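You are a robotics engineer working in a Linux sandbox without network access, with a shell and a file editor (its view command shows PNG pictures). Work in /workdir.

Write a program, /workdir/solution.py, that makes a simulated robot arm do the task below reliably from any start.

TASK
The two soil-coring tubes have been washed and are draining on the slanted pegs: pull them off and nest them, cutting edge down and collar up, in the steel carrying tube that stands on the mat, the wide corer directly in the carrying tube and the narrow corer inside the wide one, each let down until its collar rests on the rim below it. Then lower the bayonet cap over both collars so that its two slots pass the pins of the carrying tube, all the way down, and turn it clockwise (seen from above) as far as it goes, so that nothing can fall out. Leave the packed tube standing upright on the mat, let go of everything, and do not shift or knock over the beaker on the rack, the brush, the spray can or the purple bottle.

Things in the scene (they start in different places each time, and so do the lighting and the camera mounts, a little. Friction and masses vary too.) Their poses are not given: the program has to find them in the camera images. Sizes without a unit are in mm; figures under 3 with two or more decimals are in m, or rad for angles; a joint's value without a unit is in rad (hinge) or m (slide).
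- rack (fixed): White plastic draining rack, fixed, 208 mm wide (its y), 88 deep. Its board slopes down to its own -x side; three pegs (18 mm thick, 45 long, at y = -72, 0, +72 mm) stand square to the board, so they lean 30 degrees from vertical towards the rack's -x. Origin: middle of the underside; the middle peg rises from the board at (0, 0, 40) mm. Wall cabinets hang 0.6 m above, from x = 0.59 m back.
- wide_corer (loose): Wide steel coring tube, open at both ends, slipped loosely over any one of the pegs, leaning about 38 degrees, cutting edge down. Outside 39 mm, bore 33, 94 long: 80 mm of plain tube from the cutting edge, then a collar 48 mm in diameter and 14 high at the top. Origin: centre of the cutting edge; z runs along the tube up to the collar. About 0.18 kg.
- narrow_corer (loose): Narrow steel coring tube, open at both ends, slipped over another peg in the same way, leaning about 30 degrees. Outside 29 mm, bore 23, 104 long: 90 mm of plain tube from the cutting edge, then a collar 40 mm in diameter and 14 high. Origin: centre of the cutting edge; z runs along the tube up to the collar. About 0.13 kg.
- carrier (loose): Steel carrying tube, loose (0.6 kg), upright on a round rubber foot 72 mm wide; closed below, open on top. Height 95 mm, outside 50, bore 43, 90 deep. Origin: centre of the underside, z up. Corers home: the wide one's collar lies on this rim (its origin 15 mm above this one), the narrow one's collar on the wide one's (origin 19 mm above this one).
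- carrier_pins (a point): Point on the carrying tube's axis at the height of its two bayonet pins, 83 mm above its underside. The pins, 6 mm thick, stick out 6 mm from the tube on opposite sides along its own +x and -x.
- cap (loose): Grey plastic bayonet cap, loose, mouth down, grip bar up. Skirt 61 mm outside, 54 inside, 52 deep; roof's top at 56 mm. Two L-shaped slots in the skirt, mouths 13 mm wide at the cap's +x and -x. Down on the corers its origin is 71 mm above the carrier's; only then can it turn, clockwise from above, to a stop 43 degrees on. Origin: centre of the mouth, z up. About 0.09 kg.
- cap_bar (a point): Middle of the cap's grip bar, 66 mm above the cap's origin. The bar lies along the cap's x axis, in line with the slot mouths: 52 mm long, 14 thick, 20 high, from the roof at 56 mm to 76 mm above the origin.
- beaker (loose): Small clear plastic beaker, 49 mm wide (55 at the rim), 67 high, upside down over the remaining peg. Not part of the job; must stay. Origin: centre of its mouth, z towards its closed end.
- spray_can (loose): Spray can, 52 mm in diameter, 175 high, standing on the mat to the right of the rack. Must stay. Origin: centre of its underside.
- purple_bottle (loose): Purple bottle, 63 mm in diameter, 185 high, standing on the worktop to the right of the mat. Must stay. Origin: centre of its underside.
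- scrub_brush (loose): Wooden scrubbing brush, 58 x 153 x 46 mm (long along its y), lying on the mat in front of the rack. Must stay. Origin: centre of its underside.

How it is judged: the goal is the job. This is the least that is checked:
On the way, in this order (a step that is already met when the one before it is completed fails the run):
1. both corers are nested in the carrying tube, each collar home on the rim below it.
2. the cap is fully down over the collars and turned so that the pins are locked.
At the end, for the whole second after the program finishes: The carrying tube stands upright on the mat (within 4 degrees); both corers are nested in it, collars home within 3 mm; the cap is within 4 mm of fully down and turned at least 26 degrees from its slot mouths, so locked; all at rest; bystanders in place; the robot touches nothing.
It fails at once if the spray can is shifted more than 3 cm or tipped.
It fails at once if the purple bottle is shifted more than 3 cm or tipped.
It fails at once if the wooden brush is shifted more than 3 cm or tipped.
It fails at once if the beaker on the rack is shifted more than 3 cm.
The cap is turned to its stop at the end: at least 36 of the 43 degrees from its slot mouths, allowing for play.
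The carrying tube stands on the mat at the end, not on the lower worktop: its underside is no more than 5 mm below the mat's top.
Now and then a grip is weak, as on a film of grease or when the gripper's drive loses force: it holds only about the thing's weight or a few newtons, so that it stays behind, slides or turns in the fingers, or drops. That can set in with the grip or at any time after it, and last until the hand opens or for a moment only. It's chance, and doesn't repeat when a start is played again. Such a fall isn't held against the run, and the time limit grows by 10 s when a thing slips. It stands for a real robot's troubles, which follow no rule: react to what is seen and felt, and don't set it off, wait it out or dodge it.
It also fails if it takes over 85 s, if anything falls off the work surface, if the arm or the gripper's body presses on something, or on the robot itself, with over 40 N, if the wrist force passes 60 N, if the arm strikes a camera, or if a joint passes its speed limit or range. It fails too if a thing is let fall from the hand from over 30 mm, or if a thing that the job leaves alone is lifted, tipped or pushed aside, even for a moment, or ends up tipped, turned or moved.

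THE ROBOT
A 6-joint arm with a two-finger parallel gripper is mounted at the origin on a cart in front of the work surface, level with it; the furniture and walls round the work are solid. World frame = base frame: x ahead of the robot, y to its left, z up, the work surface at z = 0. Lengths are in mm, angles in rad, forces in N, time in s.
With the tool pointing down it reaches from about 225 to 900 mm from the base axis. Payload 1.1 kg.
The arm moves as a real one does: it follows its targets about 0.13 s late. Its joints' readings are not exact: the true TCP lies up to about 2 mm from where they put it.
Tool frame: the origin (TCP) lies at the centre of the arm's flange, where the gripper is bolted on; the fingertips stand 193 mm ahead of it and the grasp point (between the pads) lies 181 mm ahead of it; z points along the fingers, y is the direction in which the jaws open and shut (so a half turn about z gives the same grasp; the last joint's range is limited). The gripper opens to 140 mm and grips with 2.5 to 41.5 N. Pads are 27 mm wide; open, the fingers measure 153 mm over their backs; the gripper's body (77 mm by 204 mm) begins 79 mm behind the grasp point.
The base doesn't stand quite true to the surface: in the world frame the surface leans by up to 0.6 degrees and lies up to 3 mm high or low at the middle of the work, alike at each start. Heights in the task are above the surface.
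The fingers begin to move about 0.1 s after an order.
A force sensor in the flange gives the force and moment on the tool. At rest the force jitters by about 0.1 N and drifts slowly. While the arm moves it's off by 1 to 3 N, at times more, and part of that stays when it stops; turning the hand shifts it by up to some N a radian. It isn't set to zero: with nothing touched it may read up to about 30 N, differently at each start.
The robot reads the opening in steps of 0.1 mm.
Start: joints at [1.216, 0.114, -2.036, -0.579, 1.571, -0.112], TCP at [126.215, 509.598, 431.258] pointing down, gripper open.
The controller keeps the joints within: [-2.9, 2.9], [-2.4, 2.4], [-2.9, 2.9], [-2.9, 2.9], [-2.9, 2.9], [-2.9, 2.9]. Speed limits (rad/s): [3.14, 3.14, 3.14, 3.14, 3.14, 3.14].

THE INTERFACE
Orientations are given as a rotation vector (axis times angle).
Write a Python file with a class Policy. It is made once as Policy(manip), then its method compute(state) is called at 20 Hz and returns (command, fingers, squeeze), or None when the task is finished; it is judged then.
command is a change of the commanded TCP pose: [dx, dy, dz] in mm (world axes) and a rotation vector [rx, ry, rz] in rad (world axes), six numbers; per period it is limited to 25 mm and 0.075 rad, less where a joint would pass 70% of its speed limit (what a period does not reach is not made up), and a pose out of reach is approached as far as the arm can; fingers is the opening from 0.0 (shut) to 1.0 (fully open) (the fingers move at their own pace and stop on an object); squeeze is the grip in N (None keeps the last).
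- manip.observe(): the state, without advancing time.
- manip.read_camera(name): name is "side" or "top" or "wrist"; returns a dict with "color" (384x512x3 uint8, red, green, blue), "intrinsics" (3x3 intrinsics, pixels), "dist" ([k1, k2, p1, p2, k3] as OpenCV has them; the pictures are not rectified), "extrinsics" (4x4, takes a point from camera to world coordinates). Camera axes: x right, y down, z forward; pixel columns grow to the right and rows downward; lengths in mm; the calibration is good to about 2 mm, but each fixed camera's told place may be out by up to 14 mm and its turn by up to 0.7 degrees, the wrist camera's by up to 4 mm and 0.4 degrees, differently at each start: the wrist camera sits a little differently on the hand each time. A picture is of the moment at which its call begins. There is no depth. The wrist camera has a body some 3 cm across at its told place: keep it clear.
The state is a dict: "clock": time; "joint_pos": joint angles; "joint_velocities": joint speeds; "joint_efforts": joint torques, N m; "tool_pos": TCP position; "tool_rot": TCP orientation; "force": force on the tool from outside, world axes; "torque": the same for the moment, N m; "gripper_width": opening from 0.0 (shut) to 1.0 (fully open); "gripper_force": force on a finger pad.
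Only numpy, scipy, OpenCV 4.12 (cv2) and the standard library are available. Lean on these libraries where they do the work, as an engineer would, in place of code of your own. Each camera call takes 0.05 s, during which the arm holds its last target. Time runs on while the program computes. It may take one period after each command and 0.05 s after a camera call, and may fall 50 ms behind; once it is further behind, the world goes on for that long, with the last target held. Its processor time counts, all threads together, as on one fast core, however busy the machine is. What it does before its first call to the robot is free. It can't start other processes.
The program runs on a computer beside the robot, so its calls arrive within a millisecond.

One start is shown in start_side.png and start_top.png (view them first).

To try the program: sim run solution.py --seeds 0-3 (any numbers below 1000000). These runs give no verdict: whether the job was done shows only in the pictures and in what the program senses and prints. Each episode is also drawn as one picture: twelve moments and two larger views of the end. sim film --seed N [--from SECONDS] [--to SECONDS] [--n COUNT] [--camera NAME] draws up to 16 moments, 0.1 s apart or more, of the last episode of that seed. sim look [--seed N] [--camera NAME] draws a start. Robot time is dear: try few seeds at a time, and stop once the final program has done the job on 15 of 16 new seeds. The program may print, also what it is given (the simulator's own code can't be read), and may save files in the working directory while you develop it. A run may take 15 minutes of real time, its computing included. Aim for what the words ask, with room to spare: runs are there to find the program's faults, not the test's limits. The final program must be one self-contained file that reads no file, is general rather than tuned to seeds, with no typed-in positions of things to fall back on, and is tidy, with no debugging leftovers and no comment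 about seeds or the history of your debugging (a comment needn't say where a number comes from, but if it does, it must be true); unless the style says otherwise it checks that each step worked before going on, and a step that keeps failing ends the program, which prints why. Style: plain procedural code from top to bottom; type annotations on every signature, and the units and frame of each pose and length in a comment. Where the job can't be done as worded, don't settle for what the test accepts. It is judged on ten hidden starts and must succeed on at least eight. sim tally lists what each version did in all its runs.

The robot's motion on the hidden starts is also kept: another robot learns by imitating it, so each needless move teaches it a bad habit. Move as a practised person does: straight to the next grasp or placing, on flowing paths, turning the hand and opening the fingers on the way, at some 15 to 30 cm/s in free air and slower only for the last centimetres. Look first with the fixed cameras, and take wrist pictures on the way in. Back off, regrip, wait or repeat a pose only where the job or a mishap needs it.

View /workdir/start_side.png

View /workdir/start_top.png

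```bash
cd /workdir; ls -la; sim --help; nproc; python3 -c "import numpy, scipy, cv2; print(numpy.__version__, scipy.__version__, cv2.__version__)"; pip list 2>/dev/null
```

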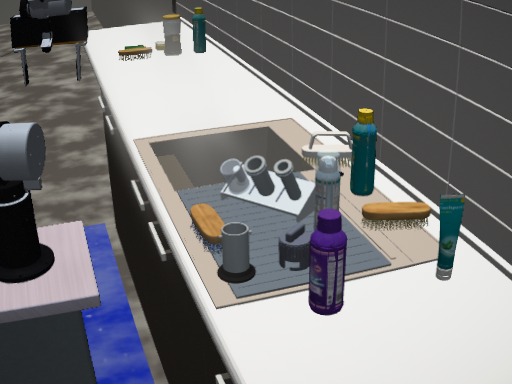

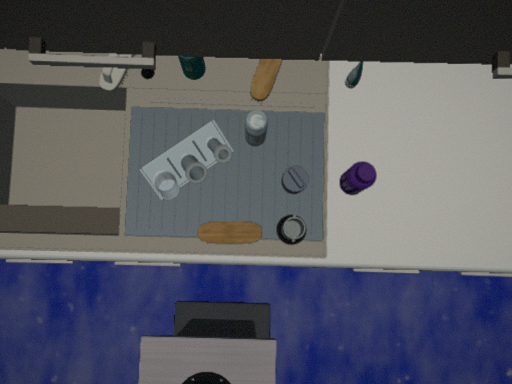

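```text
total 552
drwxr-xr-x  3 agent agent   4096 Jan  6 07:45 .
drwxr-xr-x 23 root  root    4096 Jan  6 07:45 ..
drwxr-xr-x  2 agent agent   4096 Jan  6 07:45 pics
-rw-r--r--  1 agent agent 247188 Jan  1  1970 start_side.png
-rw-r--r--  1 agent agent 301500 Jan  1  1970 start_top.png
usage: sim [-h] {run,look,film,tally} ...

positional arguments:
  {run,look,film,tally}

options:
  -h, --help            show this help message and exit
4
2.3.5 1.16.1 4.12.0
```

```bash
cd /workdir; for c in run look film tally; do sim $c --help; done; ls pics; which sim; python3 -c "import matplotlib" ; python3 -c "import PIL"
```

```text
usage: sim run [-h] [--seeds SEEDS] [--film] program

positional arguments:
  program

options:
  -h, --help     show this help message and exit
  --seeds SEEDS
  --film
usage: sim look [-h] [--seed SEED] [--camera CAMERA]

options:
  -h, --help       show this help message and exit
  --seed SEED
  --camera CAMERA
usage: sim film [-h] [--seed SEED] [--from START] [--to STOP] [--n N]
                [--camera CAMERA]

options:
  -h, --help       show this help message and exit
  --seed SEED
  --from START
  --to STOP
  --n N
  --camera CAMERA
usage: sim tally [-h] [program]

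positional arguments:
  program

options:
  -h, --help  show this help message and exit
/bin/sim
Traceback (most recent call last):
  File "<string>", line 1, in <module>
    import matplotlib
ModuleNotFoundError: No module named 'matplotlib'
```

```bash
cd /workdir; mkdir -p d; cat > cap0.py <<'E'
import numpy as np, pickle, os, glob
class Policy:
    def __init__(s, manip):
        s.m=manip
    def compute(s, st):
        d={n:s.m.read_camera(n) for n in ("side","top","wrist")}
        d['state']=st
        k=len(glob.glob('/workdir/d/start*.pkl'))
        pickle.dump(d,open(f'/workdir/d/start{k}.pkl','wb'))
        if k==0:
            np.set_printoptions(precision=4,suppress=True)
            print(st)
        for n in ("side","top","wrist"):
            print(n,d[n]['intrinsics'].round(2).tolist(),d[n]['dist'],d[n]['extrinsics'].round(3).tolist())
        return None
E
time sim run cap0.py --seeds 0; ls d pics; sim look --seed 1 --camera wrist
```

```text
seed 0: ran (1.45 s)
  peaks (forces smoothed over 0.04 s; joint_speed as a share of its limit): {'wrist_N': 0.02, 'joint_speed': 0.0}
  printed:
    {'clock': 0.0, 'joint_pos': array([ 1.216 ,  0.1138, -2.037 , -0.5778,  1.5708, -0.112 ]), 'joint_velocities': array([ 0.0014, -0.0008, -0.003 , -0.0016, -0.0022,  0.0001]), 'joint_efforts': array([  0.1048, -14.6763,  10.1966,  -2.1591,   0.0045,   0.0073]), 'tool_pos': array([126.0975, 509.2704, 430.5183]), 'tool_rot': array([ 2.4732,  1.9353, -0.003 ]), 'force': array([  7.5846,  14.6762, -24.5889]), 'torque': array([ 0.3821, -0.4712, -0.1626]), 'gripper_force': 0.0, 'gripper_width': 1.0000716127184188}
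    side [[664.16, 0.0, 266.95], [0.0, 664.16, 206.84], [0.0, 0.0, 1.0]] [-0.3654  0.      0.      0.      0.    ] [[0.94, -0.166, 0.299, 112.007], [-0.341, -0.397, 0.852, -1212.618], [-0.022, -0.903, -0.43, 642.405], [0.0, 0.0, 0.0, 1.0]]
    top [[581.84, 0.0, 250.79], [0.0, 581.84, 187.93], [0.0, 0.0, 1.0]] [0.067 0.    0.    0.    0.   ] [[-0.003, -0.99, 0.14, 343.1], [-1.0, 0.004, 0.004, -77.066], [-0.004, -0.14, -0.99, 1386.24], [0.0, 0.0, 0.0, 1.0]]
    wrist [[426.52, 0.0, 257.65], [0.0, 426.52, 189.25], [0.0, 0.0, 1.0]] [-0.1373  0.      0.      0.      0.    ] [[0.971, -0.232, -0.062, 156.089], [-0.24, -0.936, -0.256, 579.258], [0.002, 0.264, -0.965, 410.669], [0.0, 0.0, 0.0, 1.0]]
1 run
d:
start0.pkl

pics:
picture: /workdir/pics/look_1.png

real	0m5.202s
user	0m0.030s
sys	0m0.004s
```

```bash
cd /workdir; sim run cap0.py --seeds 1-11 | grep -v peaks | cut -c1-330; cat > m.py <<'E'
import pickle,cv2,numpy as np
D=[pickle.load(open(f'd/start{k}.pkl','rb')) for k in range(12)]
for n in ('top','side'):
    ims=[d[n]['color'][...,::-1] for d in D]
    cv2.imwrite(f'd/{n}.png',np.vstack([np.hstack(ims[i*3:i*3+3]) for i in range(4)]))
E
python3 m.py
```

View /workdir/pics/look_1.png

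View /workdir/d/top.png

View /workdir/d/side.png

```text
seed 1: ran (1.45 s)
  printed:
    side [[664.16, 0.0, 266.95], [0.0, 664.16, 206.84], [0.0, 0.0, 1.0]] [-0.36544626  0.          0.          0.          0.        ] [[0.944, -0.159, 0.29, 129.634], [-0.331, -0.435, 0.838, -1208.595], [-0.007, -0.886, -0.463, 666.723], [0.0, 0.0, 0.0, 1.0]]
    top [[581.84, 0.0, 250.79], [0.0, 581.84, 187.93], [0.0, 0.0, 1.0]] [0.06701288 0.         0.         0.         0.        ] [[-0.019, -0.993, 0.117, 333.062], [-1.0, 0.02, 0.004, -84.675], [-0.007, -0.117, -0.993, 1375.287], [0.0, 0.0, 0.0, 1.0]]
    wrist [[426.52, 0.0, 257.65], [0.0, 426.52, 189.25], [0.0, 0.0, 1.0]] [-0.13730311  0.          0.          0.          0.        ] [[0.971, -0.232, -0.062, 156.091], [-0.24, -0.936, -0.256, 579.258], [0.002, 0.264, -0.965, 410.668], [0.0, 0.0, 0.0, 1.0]]
seed 2: ran (1.45 s)
  printed:
    side [[664.16, 0.0, 266.95], [0.0, 664.16, 206.84], [0.0, 0.0, 1.0]] [-0.36544626  0.          0.          0.          0.        ] [[0.944, -0.146, 0.295, 136.952], [-0.329, -0.396, 0.857, -1208.699], [-0.008, -0.906, -0.422, 663.278], [0.0, 0.0, 0.0, 1.0]]
    top [[581.84, 0.0, 250.79], [0.0, 581.84, 187.93], [0.0, 0.0, 1.0]] [0.06701288 0.         0.         0.         0.        ] [[-0.03, -0.99, 0.141, 326.068], [-0.999, 0.032, 0.01, -96.239], [-0.015, -0.14, -0.99, 1412.978], [0.0, 0.0, 0.0, 1.0]]
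    wrist [[426.52, 0.0, 257.65], [0.0, 426.52, 189.25], [0.0, 0.0, 1.0]] [-0.13730311  0.          0.          0.          0.        ] [[0.971, -0.232, -0.062, 156.096], [-0.24, -0.936, -0.256, 579.258], [0.002, 0.264, -0.965, 410.668], [0.0, 0.0, 0.0, 1.0]]
seed 3: ran (1.45 s)
  printed:
    side [[664.16, 0.0, 266.95], [0.0, 664.16, 206.84], [0.0, 0.0, 1.0]] [-0.36544626  0.          0.          0.          0.        ] [[0.944, -0.116, 0.308, 111.304], [-0.327, -0.433, 0.84, -1207.573], [0.036, -0.894, -0.447, 661.188], [0.0, 0.0, 0.0, 1.0]]
    top [[581.84, 0.0, 250.79], [0.0, 581.84, 187.93], [0.0, 0.0, 1.0]] [0.06701288 0.         0.         0.         0.        ] [[-0.012, -0.992, 0.124, 340.437], [-1.0, 0.013, 0.004, -96.129], [-0.005, -0.124, -0.992, 1406.314], [0.0, 0.0, 0.0, 1.0]]
    wrist [[426.52, 0.0, 257.65], [0.0, 426.52, 189.25], [0.0, 0.0, 1.0]] [-0.13730311  0.          0.          0.          0.        ] [[0.971, -0.232, -0.062, 156.091], [-0.24, -0.936, -0.256, 579.258], [0.002, 0.264, -0.965, 410.668], [0.0, 0.0, 0.0, 1.0]]
seed 4: ran (1.45 s)
  printed:
    side [[664.16, 0.0, 266.95], [0.0, 664.16, 206.84], [0.0, 0.0, 1.0]] [-0.36544626  0.          0.          0.          0.        ] [[0.943, -0.129, 0.306, 119.22], [-0.331, -0.422, 0.844, -1210.075], [0.02, -0.897, -0.441, 667.982], [0.0, 0.0, 0.0, 1.0]]
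    top [[581.84, 0.0, 250.79], [0.0, 581.84, 187.93], [0.0, 0.0, 1.0]] [0.06701288 0.         0.         0.         0.        ] [[-0.037, -0.989, 0.144, 336.639], [-0.999, 0.038, -0.002, -86.6], [-0.004, -0.144, -0.99, 1368.332], [0.0, 0.0, 0.0, 1.0]]
    wrist [[426.52, 0.0, 257.65], [0.0, 426.52, 189.25], [0.0, 0.0, 1.0]] [-0.13730311  0.          0.          0.          0.        ] [[0.971, -0.232, -0.062, 156.089], [-0.24, -0.936, -0.256, 579.258], [0.002, 0.264, -0.965, 410.668], [0.0, 0.0, 0.0, 1.0]]
seed 5: ran (1.45 s)
  printed:
    side [[664.16, 0.0, 266.95], [0.0, 664.16, 206.84], [0.0, 0.0, 1.0]] [-0.36544626  0.          0.          0.          0.        ] [[0.951, -0.144, 0.273, 137.272], [-0.308, -0.403, 0.862, -1218.685], [-0.014, -0.904, -0.428, 656.036], [0.0, 0.0, 0.0, 1.0]]
    top [[581.84, 0.0, 250.79], [0.0, 581.84, 187.93], [0.0, 0.0, 1.0]] [0.06701288 0.         0.         0.         0.        ] [[-0.026, -0.988, 0.151, 312.291], [-1.0, 0.026, 0.001, -88.674], [-0.005, -0.151, -0.988, 1401.891], [0.0, 0.0, 0.0, 1.0]]
    wrist [[426.52, 0.0, 257.65], [0.0, 426.52, 189.25], [0.0, 0.0, 1.0]] [-0.13730311  0.          0.          0.          0.        ] [[0.971, -0.232, -0.062, 156.095], [-0.24, -0.936, -0.256, 579.258], [0.002, 0.264, -0.965, 410.669], [0.0, 0.0, 0.0, 1.0]]
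seed 6: ran (1.45 s)
  printed:
    side [[664.16, 0.0, 266.95], [0.0, 664.16, 206.84], [0.0, 0.0, 1.0]] [-0.36544626  0.          0.          0.          0.        ] [[0.944, -0.13, 0.302, 111.125], [-0.328, -0.418, 0.847, -1211.117], [0.016, -0.899, -0.437, 674.107], [0.0, 0.0, 0.0, 1.0]]
    top [[581.84, 0.0, 250.79], [0.0, 581.84, 187.93], [0.0, 0.0, 1.0]] [0.06701288 0.         0.         0.         0.        ] [[0.028, -0.99, 0.137, 316.621], [-1.0, -0.027, 0.007, -104.621], [-0.003, -0.137, -0.991, 1404.77], [0.0, 0.0, 0.0, 1.0]]
    wrist [[426.52, 0.0, 257.65], [0.0, 426.52, 189.25], [0.0, 0.0, 1.0]] [-0.13730311  0.          0.          0.          0.        ] [[0.971, -0.232, -0.062, 156.091], [-0.24, -0.936, -0.256, 579.258], [0.002, 0.264, -0.965, 410.668], [0.0, 0.0, 0.0, 1.0]]
seed 7: ran (1.45 s)
  printed:
    side [[664.16, 0.0, 266.95], [0.0, 664.16, 206.84], [0.0, 0.0, 1.0]] [-0.36544626  0.          0.          0.          0.        ] [[0.95, -0.11, 0.293, 111.448], [-0.313, -0.402, 0.861, -1227.437], [0.023, -0.909, -0.416, 640.749], [0.0, 0.0, 0.0, 1.0]]
    top [[581.84, 0.0, 250.79], [0.0, 581.84, 187.93], [0.0, 0.0, 1.0]] [0.06701288 0.         0.         0.         0.        ] [[-0.011, -0.992, 0.129, 331.791], [-1.0, 0.008, -0.023, -78.662], [0.022, -0.129, -0.991, 1372.98], [0.0, 0.0, 0.0, 1.0]]
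    wrist [[426.52, 0.0, 257.65], [0.0, 426.52, 189.25], [0.0, 0.0, 1.0]] [-0.13730311  0.          0.          0.          0.        ] [[0.971, -0.232, -0.062, 156.09], [-0.24, -0.936, -0.256, 579.257], [0.002, 0.264, -0.965, 410.666], [0.0, 0.0, 0.0, 1.0]]
seed 8: ran (1.45 s)
  printed:
    side [[664.16, 0.0, 266.95], [0.0, 664.16, 206.84], [0.0, 0.0, 1.0]] [-0.36544626  0.          0.          0.          0.        ] [[0.94, -0.166, 0.3, 137.296], [-0.342, -0.423, 0.839, -1208.132], [-0.012, -0.891, -0.454, 664.409], [0.0, 0.0, 0.0, 1.0]]
    top [[581.84, 0.0, 250.79], [0.0, 581.84, 187.93], [0.0, 0.0, 1.0]] [0.06701288 0.         0.         0.         0.        ] [[-0.03, -0.988, 0.154, 312.366], [-1.0, 0.029, -0.012, -85.759], [0.007, -0.155, -0.988, 1400.878], [0.0, 0.0, 0.0, 1.0]]
    wrist [[426.52, 0.0, 257.65], [0.0, 426.52, 189.25], [0.0, 0.0, 1.0]] [-0.13730311  0.          0.          0.          0.        ] [[0.971, -0.232, -0.062, 156.096], [-0.24, -0.936, -0.256, 579.258], [0.002, 0.264, -0.965, 410.668], [0.0, 0.0, 0.0, 1.0]]
seed 9: ran (1.45 s)
  printed:
    side [[664.16, 0.0, 266.95], [0.0, 664.16, 206.84], [0.0, 0.0, 1.0]] [-0.36544626  0.          0.          0.          0.        ] [[0.951, -0.117, 0.287, 128.214], [-0.309, -0.409, 0.858, -1229.362], [0.017, -0.905, -0.425, 647.655], [0.0, 0.0, 0.0, 1.0]]
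    top [[581.84, 0.0, 250.79], [0.0, 581.84, 187.93], [0.0, 0.0, 1.0]] [0.06701288 0.         0.         0.         0.        ] [[0.008, -0.988, 0.155, 314.159], [-1.0, -0.005, 0.017, -89.152], [-0.016, -0.155, -0.988, 1405.224], [0.0, 0.0, 0.0, 1.0]]
    wrist [[426.52, 0.0, 257.65], [0.0, 426.52, 189.25], [0.0, 0.0, 1.0]] [-0.13730311  0.          0.          0.          0.        ] [[0.971, -0.232, -0.062, 156.093], [-0.24, -0.936, -0.256, 579.259], [0.002, 0.264, -0.965, 410.672], [0.0, 0.0, 0.0, 1.0]]
seed 10: ran (1.45 s)
  printed:
    side [[664.16, 0.0, 266.95], [0.0, 664.16, 206.84], [0.0, 0.0, 1.0]] [-0.36544626  0.          0.          0.          0.        ] [[0.952, -0.109, 0.288, 125.924], [-0.306, -0.411, 0.858, -1185.51], [0.025, -0.905, -0.425, 647.811], [0.0, 0.0, 0.0, 1.0]]
    top [[581.84, 0.0, 250.79], [0.0, 581.84, 187.93], [0.0, 0.0, 1.0]] [0.06701288 0.         0.         0.         0.        ] [[-0.031, -0.99, 0.134, 326.807], [-1.0, 0.031, -0.003, -97.571], [-0.001, -0.134, -0.991, 1407.164], [0.0, 0.0, 0.0, 1.0]]
    wrist [[426.52, 0.0, 257.65], [0.0, 426.52, 189.25], [0.0, 0.0, 1.0]] [-0.13730311  0.          0.          0.          0.        ] [[0.971, -0.232, -0.062, 156.09], [-0.24, -0.936, -0.256, 579.258], [0.002, 0.264, -0.965, 410.669], [0.0, 0.0, 0.0, 1.0]]
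seed 11: ran (1.45 s)
  printed:
    side [[664.16, 0.0, 266.95], [0.0, 664.16, 206.84], [0.0, 0.0, 1.0]] [-0.36544626  0.          0.          0.          0.        ] [[0.95, -0.11, 0.292, 120.01], [-0.311, -0.4, 0.862, -1216.148], [0.022, -0.91, -0.414, 656.207], [0.0, 0.0, 0.0, 1.0]]
    top [[581.84, 0.0, 250.79], [0.0, 581.84, 187.93], [0.0, 0.0, 1.0]] [0.06701288 0.         0.         0.         0.        ] [[0.012, -0.988, 0.156, 310.372], [-1.0, -0.011, 0.006, -90.541], [-0.005, -0.157, -0.988, 1376.292], [0.0, 0.0, 0.0, 1.0]]
    wrist [[426.52, 0.0, 257.65], [0.0, 426.52, 189.25], [0.0, 0.0, 1.0]] [-0.13730311  0.          0.          0.          0.        ] [[0.971, -0.232, -0.062, 156.095], [-0.24, -0.936, -0.256, 579.257], [0.002, 0.264, -0.965, 410.667], [0.0, 0.0, 0.0, 1.0]]
11 run
```

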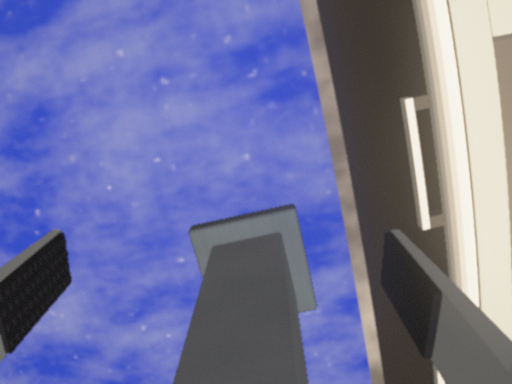

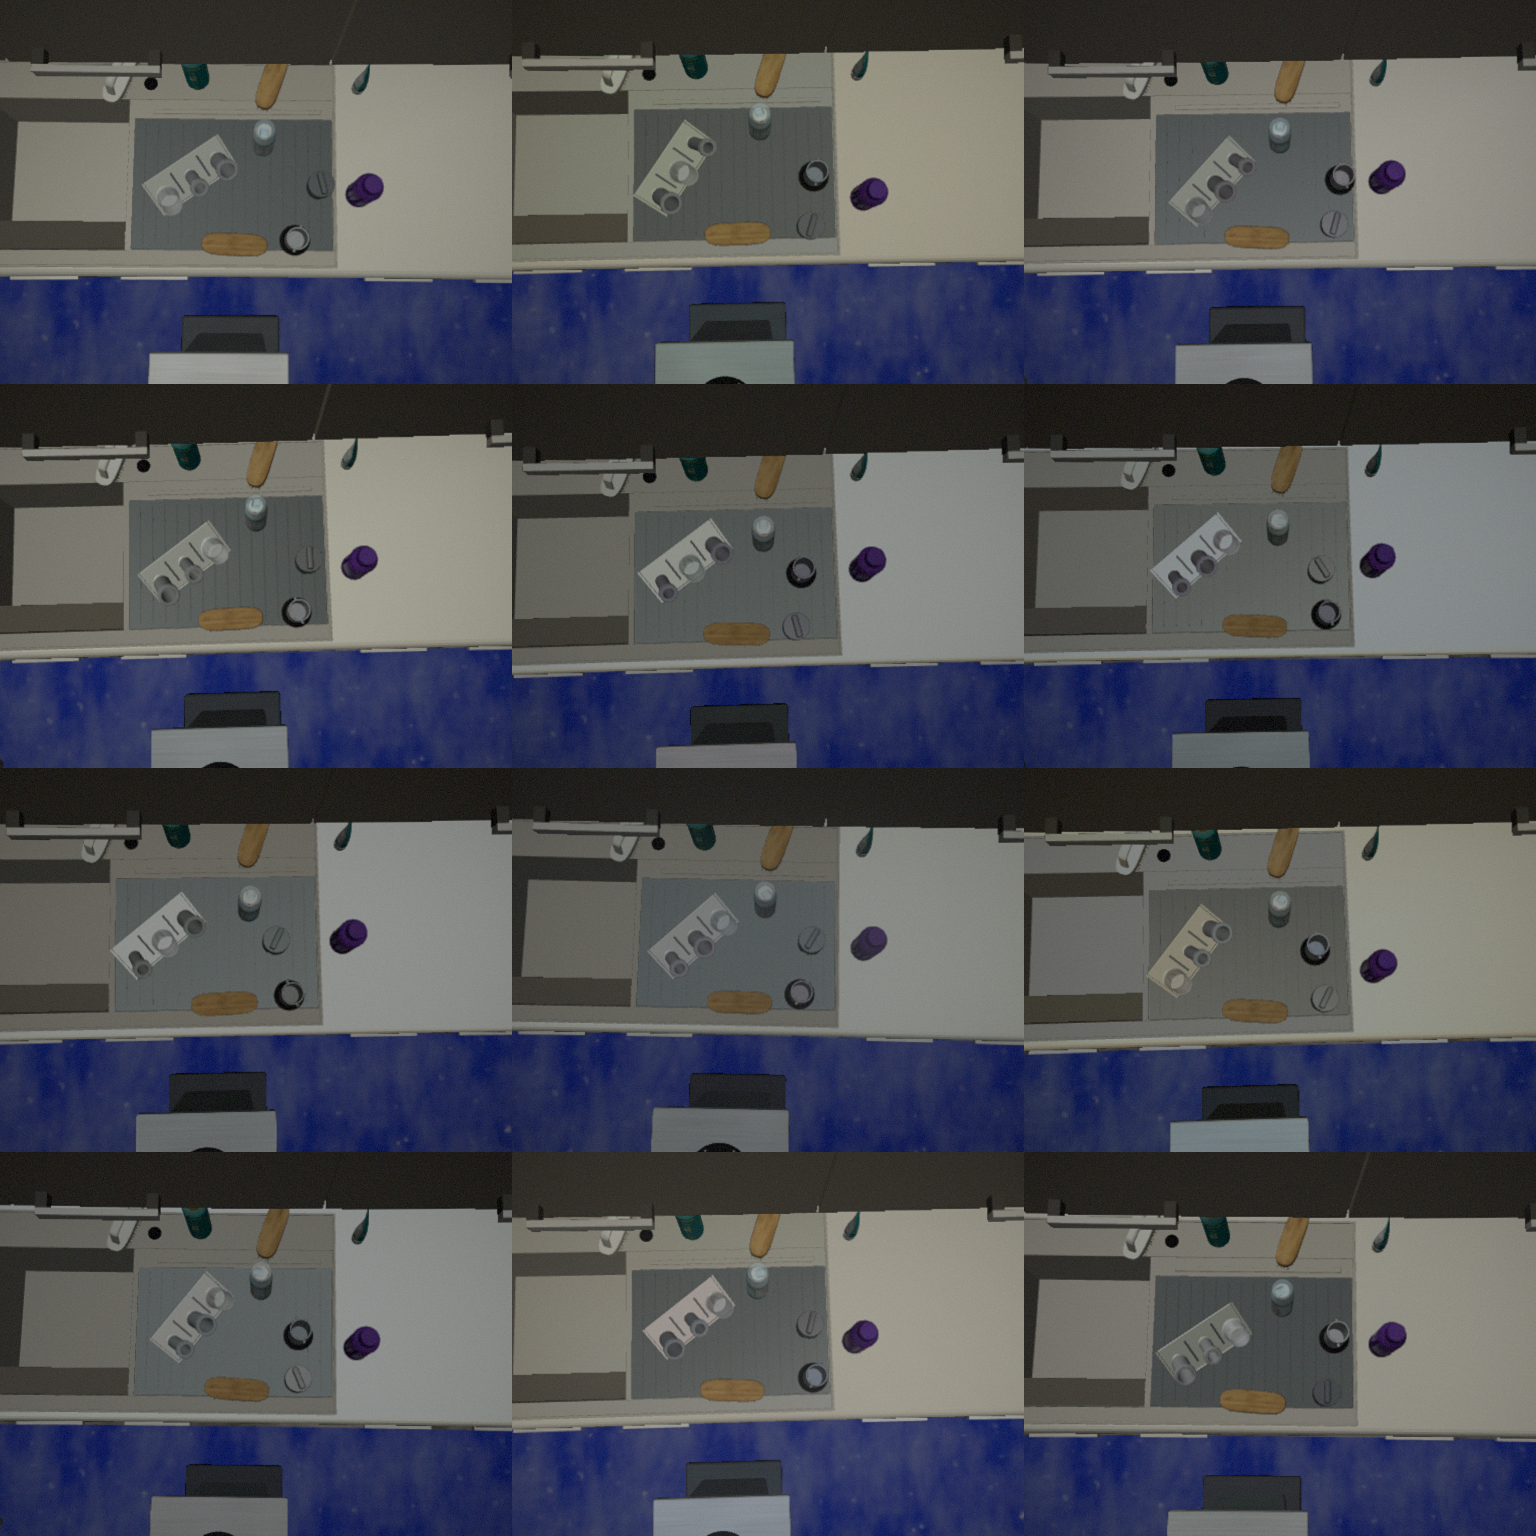

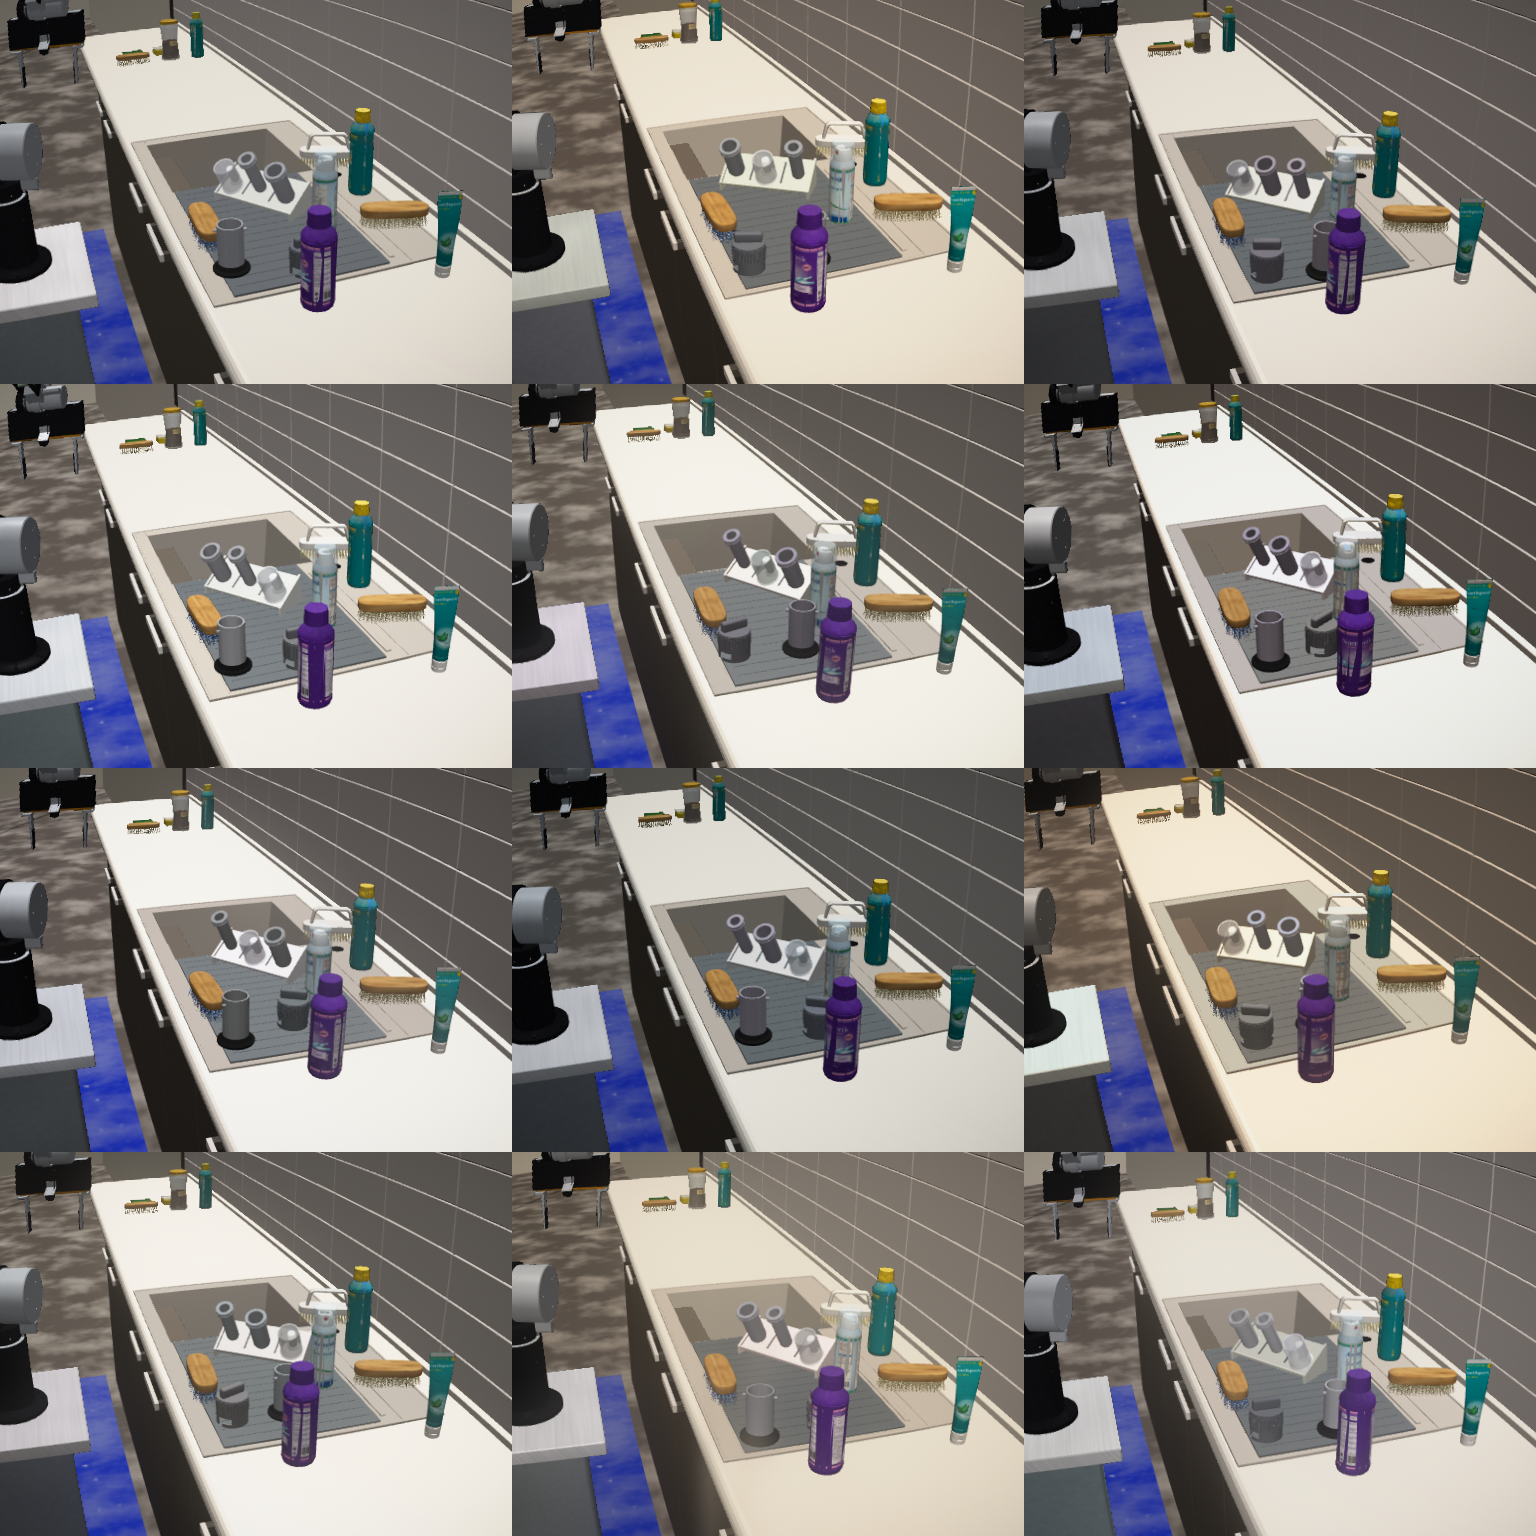

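```bash
cd /workdir; cat > u.py <<'E'
import pickle,cv2,numpy as np
from scipy.spatial.transform import Rotation as Rot
np.set_printoptions(precision=3,suppress=True,linewidth=160)
def proj(c,P):
    T=np.linalg.inv(c['extrinsics']); p=P@T[:3,:3].T+T[:3,3]
    x=p[...,:2]/p[...,2:]; r2=(x**2).sum(-1,keepdims=True); x=x*(1+c['dist'][0]*r2)
    K=c['intrinsics']; return x*[K[0,0],K[1,1]]+K[:2,2]
def ortho(c,z,x0=250,x1=700,y0=-450,y1=250,s=1.):
    X,Y=np.meshgrid(np.arange(x1,x0,-s),np.arange(y1,y0,-s),indexing='ij')
    uv=proj(c,np.stack([X,Y,0*X+z],-1)).astype(np.float32)
    return cv2.remap(c['color'],uv[...,0],uv[...,1],cv2.INTER_CUBIC)
E
cat > m.py <<'E'
from u import *
D=[pickle.load(open(f'd/start{k}.pkl','rb')) for k in range(12)]
ims=[]
for k in (0,1,7,11):
    im=cv2.convertScaleAbs(ortho(D[k]['top'],0)[...,::-1],alpha=1.7)
    for x in range(300,700,100): cv2.putText(im,str(x),(0,700-x),0,.4,(0,0,255)); cv2.line(im,(0,700-x),(15,700-x),(0,0,255))
    for y in range(-400,250,100): cv2.putText(im,str(y),(250-y,20),0,.4,(0,0,255)); cv2.line(im,(250-y,0),(250-y,10),(0,0,255))
    ims.append(im)
cv2.imwrite('d/a.png',np.vstack([np.hstack(ims[:2]),np.hstack(ims[2:])]))
ims=[cv2.resize(D[k]['side']['color'][120:300,170:370,::-1],None,fx=4,fy=4,interpolation=cv2.INTER_CUBIC) for k in (0,1,7,11)]
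cv2.imwrite('d/b.png',np.vstack([np.hstack(ims[:2]),np.hstack(ims[2:])]))
st=D[0]['state']; T=np.eye(4);T[:3,:3]=Rot.from_rotvec(st['tool_rot']).as_matrix();T[:3,3]=st['tool_pos']
print(T);print(np.linalg.inv(T)@D[0]['wrist']['extrinsics'])
E
python3 m.py
```

View /workdir/d/a.png

View /workdir/d/b.png

```text
[[  0.24    0.971  -0.001 126.097]
 [  0.971  -0.24   -0.002 509.27 ]
 [ -0.002  -0.     -1.    430.518]
 [  0.      0.      0.      1.   ]]
[[ 0.001 -0.965 -0.261 75.19 ]
 [ 1.     0.     0.002 12.291]
 [-0.002 -0.261  0.965 19.679]
 [ 0.     0.     0.     1.   ]]
```

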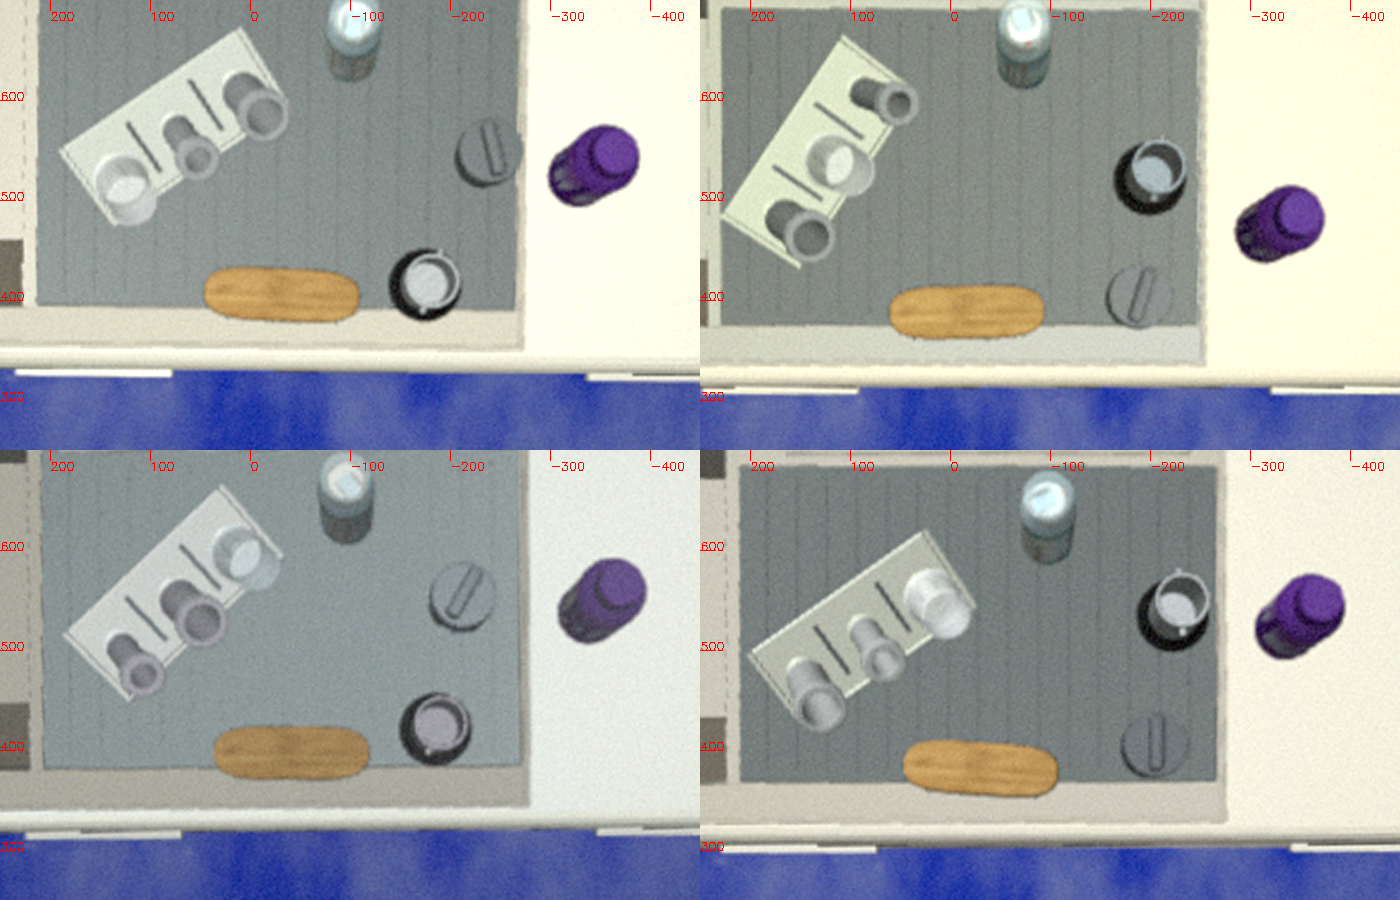

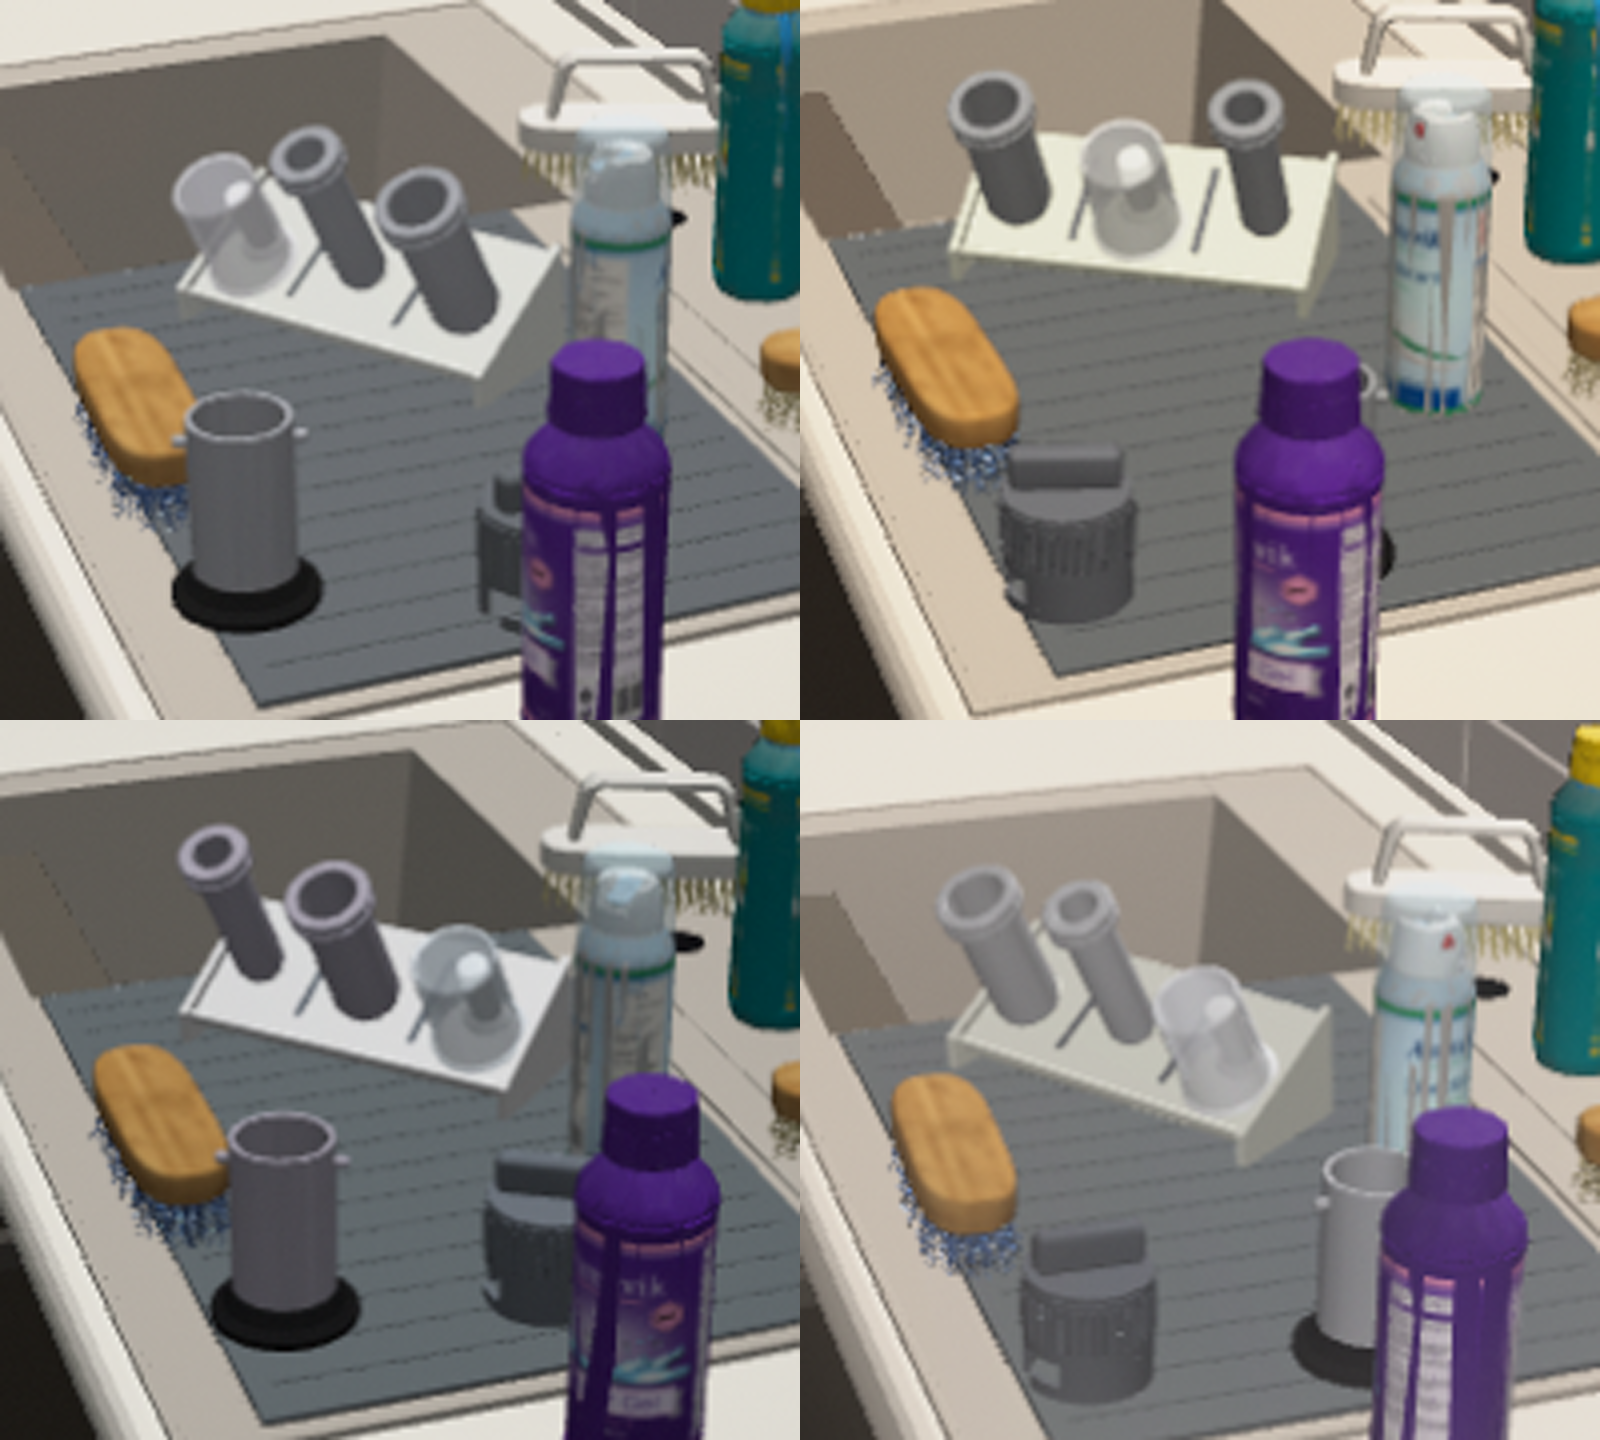

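```bash
cd /workdir; cat > m.py <<'E'
from u import *
import time
cv2.setNumThreads(1)
D=[pickle.load(open(f'd/start{k}.pkl','rb')) for k in range(12)]
S=2.0; X0,X1,Y0,Y1=300,740,-460,340
def field(c,z):
    X,Y=np.meshgrid(np.arange(X0,X1,S),np.arange(Y0,Y1,S),indexing='ij')
    uv=proj(c,np.stack([X,Y,0*X+z],-1)).astype(np.float32)
    im=np.log(cv2.GaussianBlur(c['color'].astype(np.float32),(0,0),0.7)+15)
    im=cv2.remap(im,uv[...,0],uv[...,1],cv2.INTER_LINEAR,borderMode=cv2.BORDER_REPLICATE)
    gx=cv2.Sobel(im,-1,0,1,scale=1/8);gy=cv2.Sobel(im,-1,1,0,scale=1/8)
    a,b,cc=(gx*gx).mean(-1),(gy*gy).mean(-1),(gx*gy).mean(-1)
    n=a+b+0.02**2
    return np.dstack([(a-b)/n,2*cc/n])
def circ(r): 
    a=np.linspace(0,2*np.pi,int(r*4),endpoint=False); n=np.c_[np.cos(a),np.sin(a)]; return r*n,n
def seg(p,q):
    p,q=np.array(p,float),np.array(q,float);L=np.linalg.norm(q-p);t=(q-p)/L
    P=np.linspace(p,q,int(L/1.5));return P,np.tile([-t[1],t[0]],(len(P),1))
def corr(F,parts,yaw=0):
    P=np.vstack([p for p,n in parts]);N=np.vstack([n for p,n in parts])
    R=np.array([[np.cos(yaw),-np.sin(yaw)],[np.sin(yaw),np.cos(yaw)]]);P=P@R.T;N=N@R.T
    h=int(np.abs(P).max()/S)+2;k=np.zeros((2*h+1,2*h+1,2),np.float32)
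    ij=np.round(P/S).astype(int)+h
    np.add.at(k,(ij[:,0],ij[:,1]),np.c_[N[:,0]**2-N[:,1]**2,2*N[:,0]*N[:,1]])
    return cv2.filter2D(F[...,0],-1,k[...,0],borderType=cv2.BORDER_CONSTANT)+cv2.filter2D(F[...,1],-1,k[...,1],borderType=cv2.BORDER_CONSTANT),len(P)
def best(c,layers,yaws,F):
    B=[]
    for yaw in yaws:
        r=[corr(F[z],p,yaw) for z,p in layers]
        B.append(sum(a for a,b in r)/sum(b for a,b in r))
    B=np.array(B);k,i,j=np.unravel_index(B.argmax(),B.shape);s=B.max()
    M=B.max(0);cv2.circle(M,(int(j),int(i)),12,0,-1);i2,j2=np.unravel_index(M.argmax(),M.shape)
    return (X0+S*i,Y0+S*j,round(np.degrees(yaws[k])),round(float(s),2),'2nd',round(float(M.max()),2),X0+S*i2,Y0+S*j2)
for d in D:
    c=d['top'];t=time.time()
    F={z:field(c,z) for z in (5,40,56,76,95,150,175)}
    print('rack',best(c,[(40,[seg((-44,-104),(-44,104)),seg((44,-104),(44,104)),seg((-44,104),(44,104)),seg((-44,-104),(44,-104)),seg((-28,34),(28,34)),seg((-28,-34),(28,-34)),seg((-28,38),(28,38)),seg((-28,-38),(28,-38))])],np.radians(np.arange(-90,90,3)),F))
    print('   carrier',best(c,[(5,[circ(36)]),(95,[circ(25),circ(21.5)])],[0],F))
    print('   cap',best(c,[(56,[circ(30.5)]),(76,[seg((-26,7),(26,7)),seg((-26,-7),(26,-7))])],np.radians(np.arange(-90,90,10)),F))
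    print('   can',best(c,[(5,[circ(26)]),(150,[circ(26)]),(175,[circ(24)])],[0],F),time.time()-t)
E
python3 m.py | sed 's/np.float64//g'
```

```text
rack ((566.0), (70.0), 33, 0.63, '2nd', 0.45, (526.0), (130.0))
   carrier ((412.0), (-170.0), 0, 0.79, '2nd', 0.64, (538.0), (-348.0))
   cap ((542.0), (-236.0), 10, 0.62, '2nd', 0.52, (534.0), (-342.0))
   can ((408.0), (-166.0), 0, 0.76, '2nd', 0.69, (520.0), (-326.0)) 0.9638247489929199
rack ((540.0), (124.0), 57, 0.65, '2nd', 0.47, (600.0), (84.0))
   carrier ((518.0), (-198.0), 0, 0.81, '2nd', 0.64, (480.0), (-334.0))
   cap ((400.0), (-188.0), -20, 0.57, '2nd', 0.53, (474.0), (-330.0))
   can ((466.0), (-314.0), 0, 0.65, '2nd', 0.54, (506.0), (-194.0)) 1.0057201385498047
rack ((532.0), (54.0), 48, 0.6, '2nd', 0.43, (484.0), (238.0))
   carrier ((534.0), (-248.0), 0, 0.81, '2nd', 0.63, (646.0), (-102.0))
   cap ((426.0), (-224.0), -20, 0.59, '2nd', 0.56, (528.0), (-250.0))
   can ((526.0), (-346.0), 0, 0.74, '2nd', 0.63, (626.0), (-102.0)) 1.020554780960083
rack ((550.0), (80.0), 36, 0.55, '2nd', 0.43, (496.0), (254.0))
   carrier ((422.0), (-186.0), 0, 0.76, '2nd', 0.64, (544.0), (-352.0))
   cap ((548.0), (-220.0), 0, 0.54, '2nd', 0.54, (540.0), (-346.0))
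   can ((416.0), (-182.0), 0, 0.69, '2nd', 0.67, (526.0), (-332.0)) 1.0226750373840332
rack ((562.0), (88.0), 36, 0.7, '2nd', 0.46, (522.0), (144.0))
   carrier ((528.0), (-178.0), 0, 0.83, '2nd', 0.61, (626.0), (-92.0))
   cap ((402.0), (-156.0), 10, 0.61, '2nd', 0.57, (546.0), (-336.0))
   can ((532.0), (-322.0), 0, 0.7, '2nd', 0.62, (608.0), (-92.0)) 1.0224802494049072
rack ((566.0), (98.0), 39, 0.65, '2nd', 0.41, (614.0), (44.0))
   carrier ((420.0), (-206.0), 0, 0.85, '2nd', 0.59, (546.0), (-338.0))
   cap ((526.0), (-200.0), 30, 0.58, '2nd', 0.54, (414.0), (-210.0))
   can ((412.0), (-202.0), 0, 0.7, '2nd', 0.68, (534.0), (-322.0)) 1.0113229751586914
rack ((556.0), (104.0), 42, 0.61, '2nd', 0.45, (510.0), (158.0))
   carrier ((416.0), (-198.0), 0, 0.83, '2nd', 0.6, (636.0), (-108.0))
   cap ((542.0), (-170.0), -30, 0.59, '2nd', 0.55, (554.0), (-342.0))
   can ((540.0), (-326.0), 0, 0.71, '2nd', 0.7, (414.0), (-190.0)) 1.0353577136993408
rack ((550.0), (72.0), 45, 0.58, '2nd', 0.41, (500.0), (122.0))
   carrier ((416.0), (-184.0), 0, 0.78, '2nd', 0.58, (552.0), (-356.0))
   cap ((548.0), (-210.0), -30, 0.55, '2nd', 0.54, (548.0), (-350.0))
   can ((412.0), (-178.0), 0, 0.71, '2nd', 0.66, (534.0), (-336.0)) 0.9937102794647217
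rack ((546.0), (98.0), 51, 0.57, '2nd', 0.42, (488.0), (144.0))
   carrier ((542.0), (-200.0), 0, 0.77, '2nd', 0.62, (646.0), (-116.0))
   cap ((422.0), (-216.0), -30, 0.59, '2nd', 0.56, (538.0), (-204.0))
   can ((488.0), (-336.0), 0, 0.71, '2nd', 0.63, (626.0), (-114.0)) 0.9472799301147461
rack ((580.0), (78.0), 51, 0.54, '2nd', 0.41, (528.0), (120.0))
   carrier ((546.0), (-178.0), 0, 0.82, '2nd', 0.63, (532.0), (-338.0))
   cap ((438.0), (-172.0), 20, 0.61, '2nd', 0.56, (528.0), (-332.0))
   can ((514.0), (-318.0), 0, 0.69, '2nd', 0.56, (658.0), (-88.0)) 1.0183546543121338
rack ((572.0), (72.0), 36, 0.67, '2nd', 0.49, (616.0), (16.0))
   carrier ((422.0), (-218.0), 0, 0.83, '2nd', 0.66, (522.0), (-342.0))
   cap ((546.0), (-218.0), -20, 0.56, '2nd', 0.54, (418.0), (-222.0))
   can ((414.0), (-210.0), 0, 0.7, '2nd', 0.66, (506.0), (-324.0)) 0.9928381443023682
rack ((512.0), (80.0), 36, 0.57, '2nd', 0.47, (470.0), (-218.0))
   carrier ((534.0), (-224.0), 0, 0.75, '2nd', 0.6, (630.0), (-96.0))
   cap ((530.0), (-226.0), 70, 0.57, '2nd', 0.55, (398.0), (-200.0))
   can ((610.0), (-98.0), 0, 0.67, '2nd', 0.67, (518.0), (-332.0)) 0.9888880252838135
```

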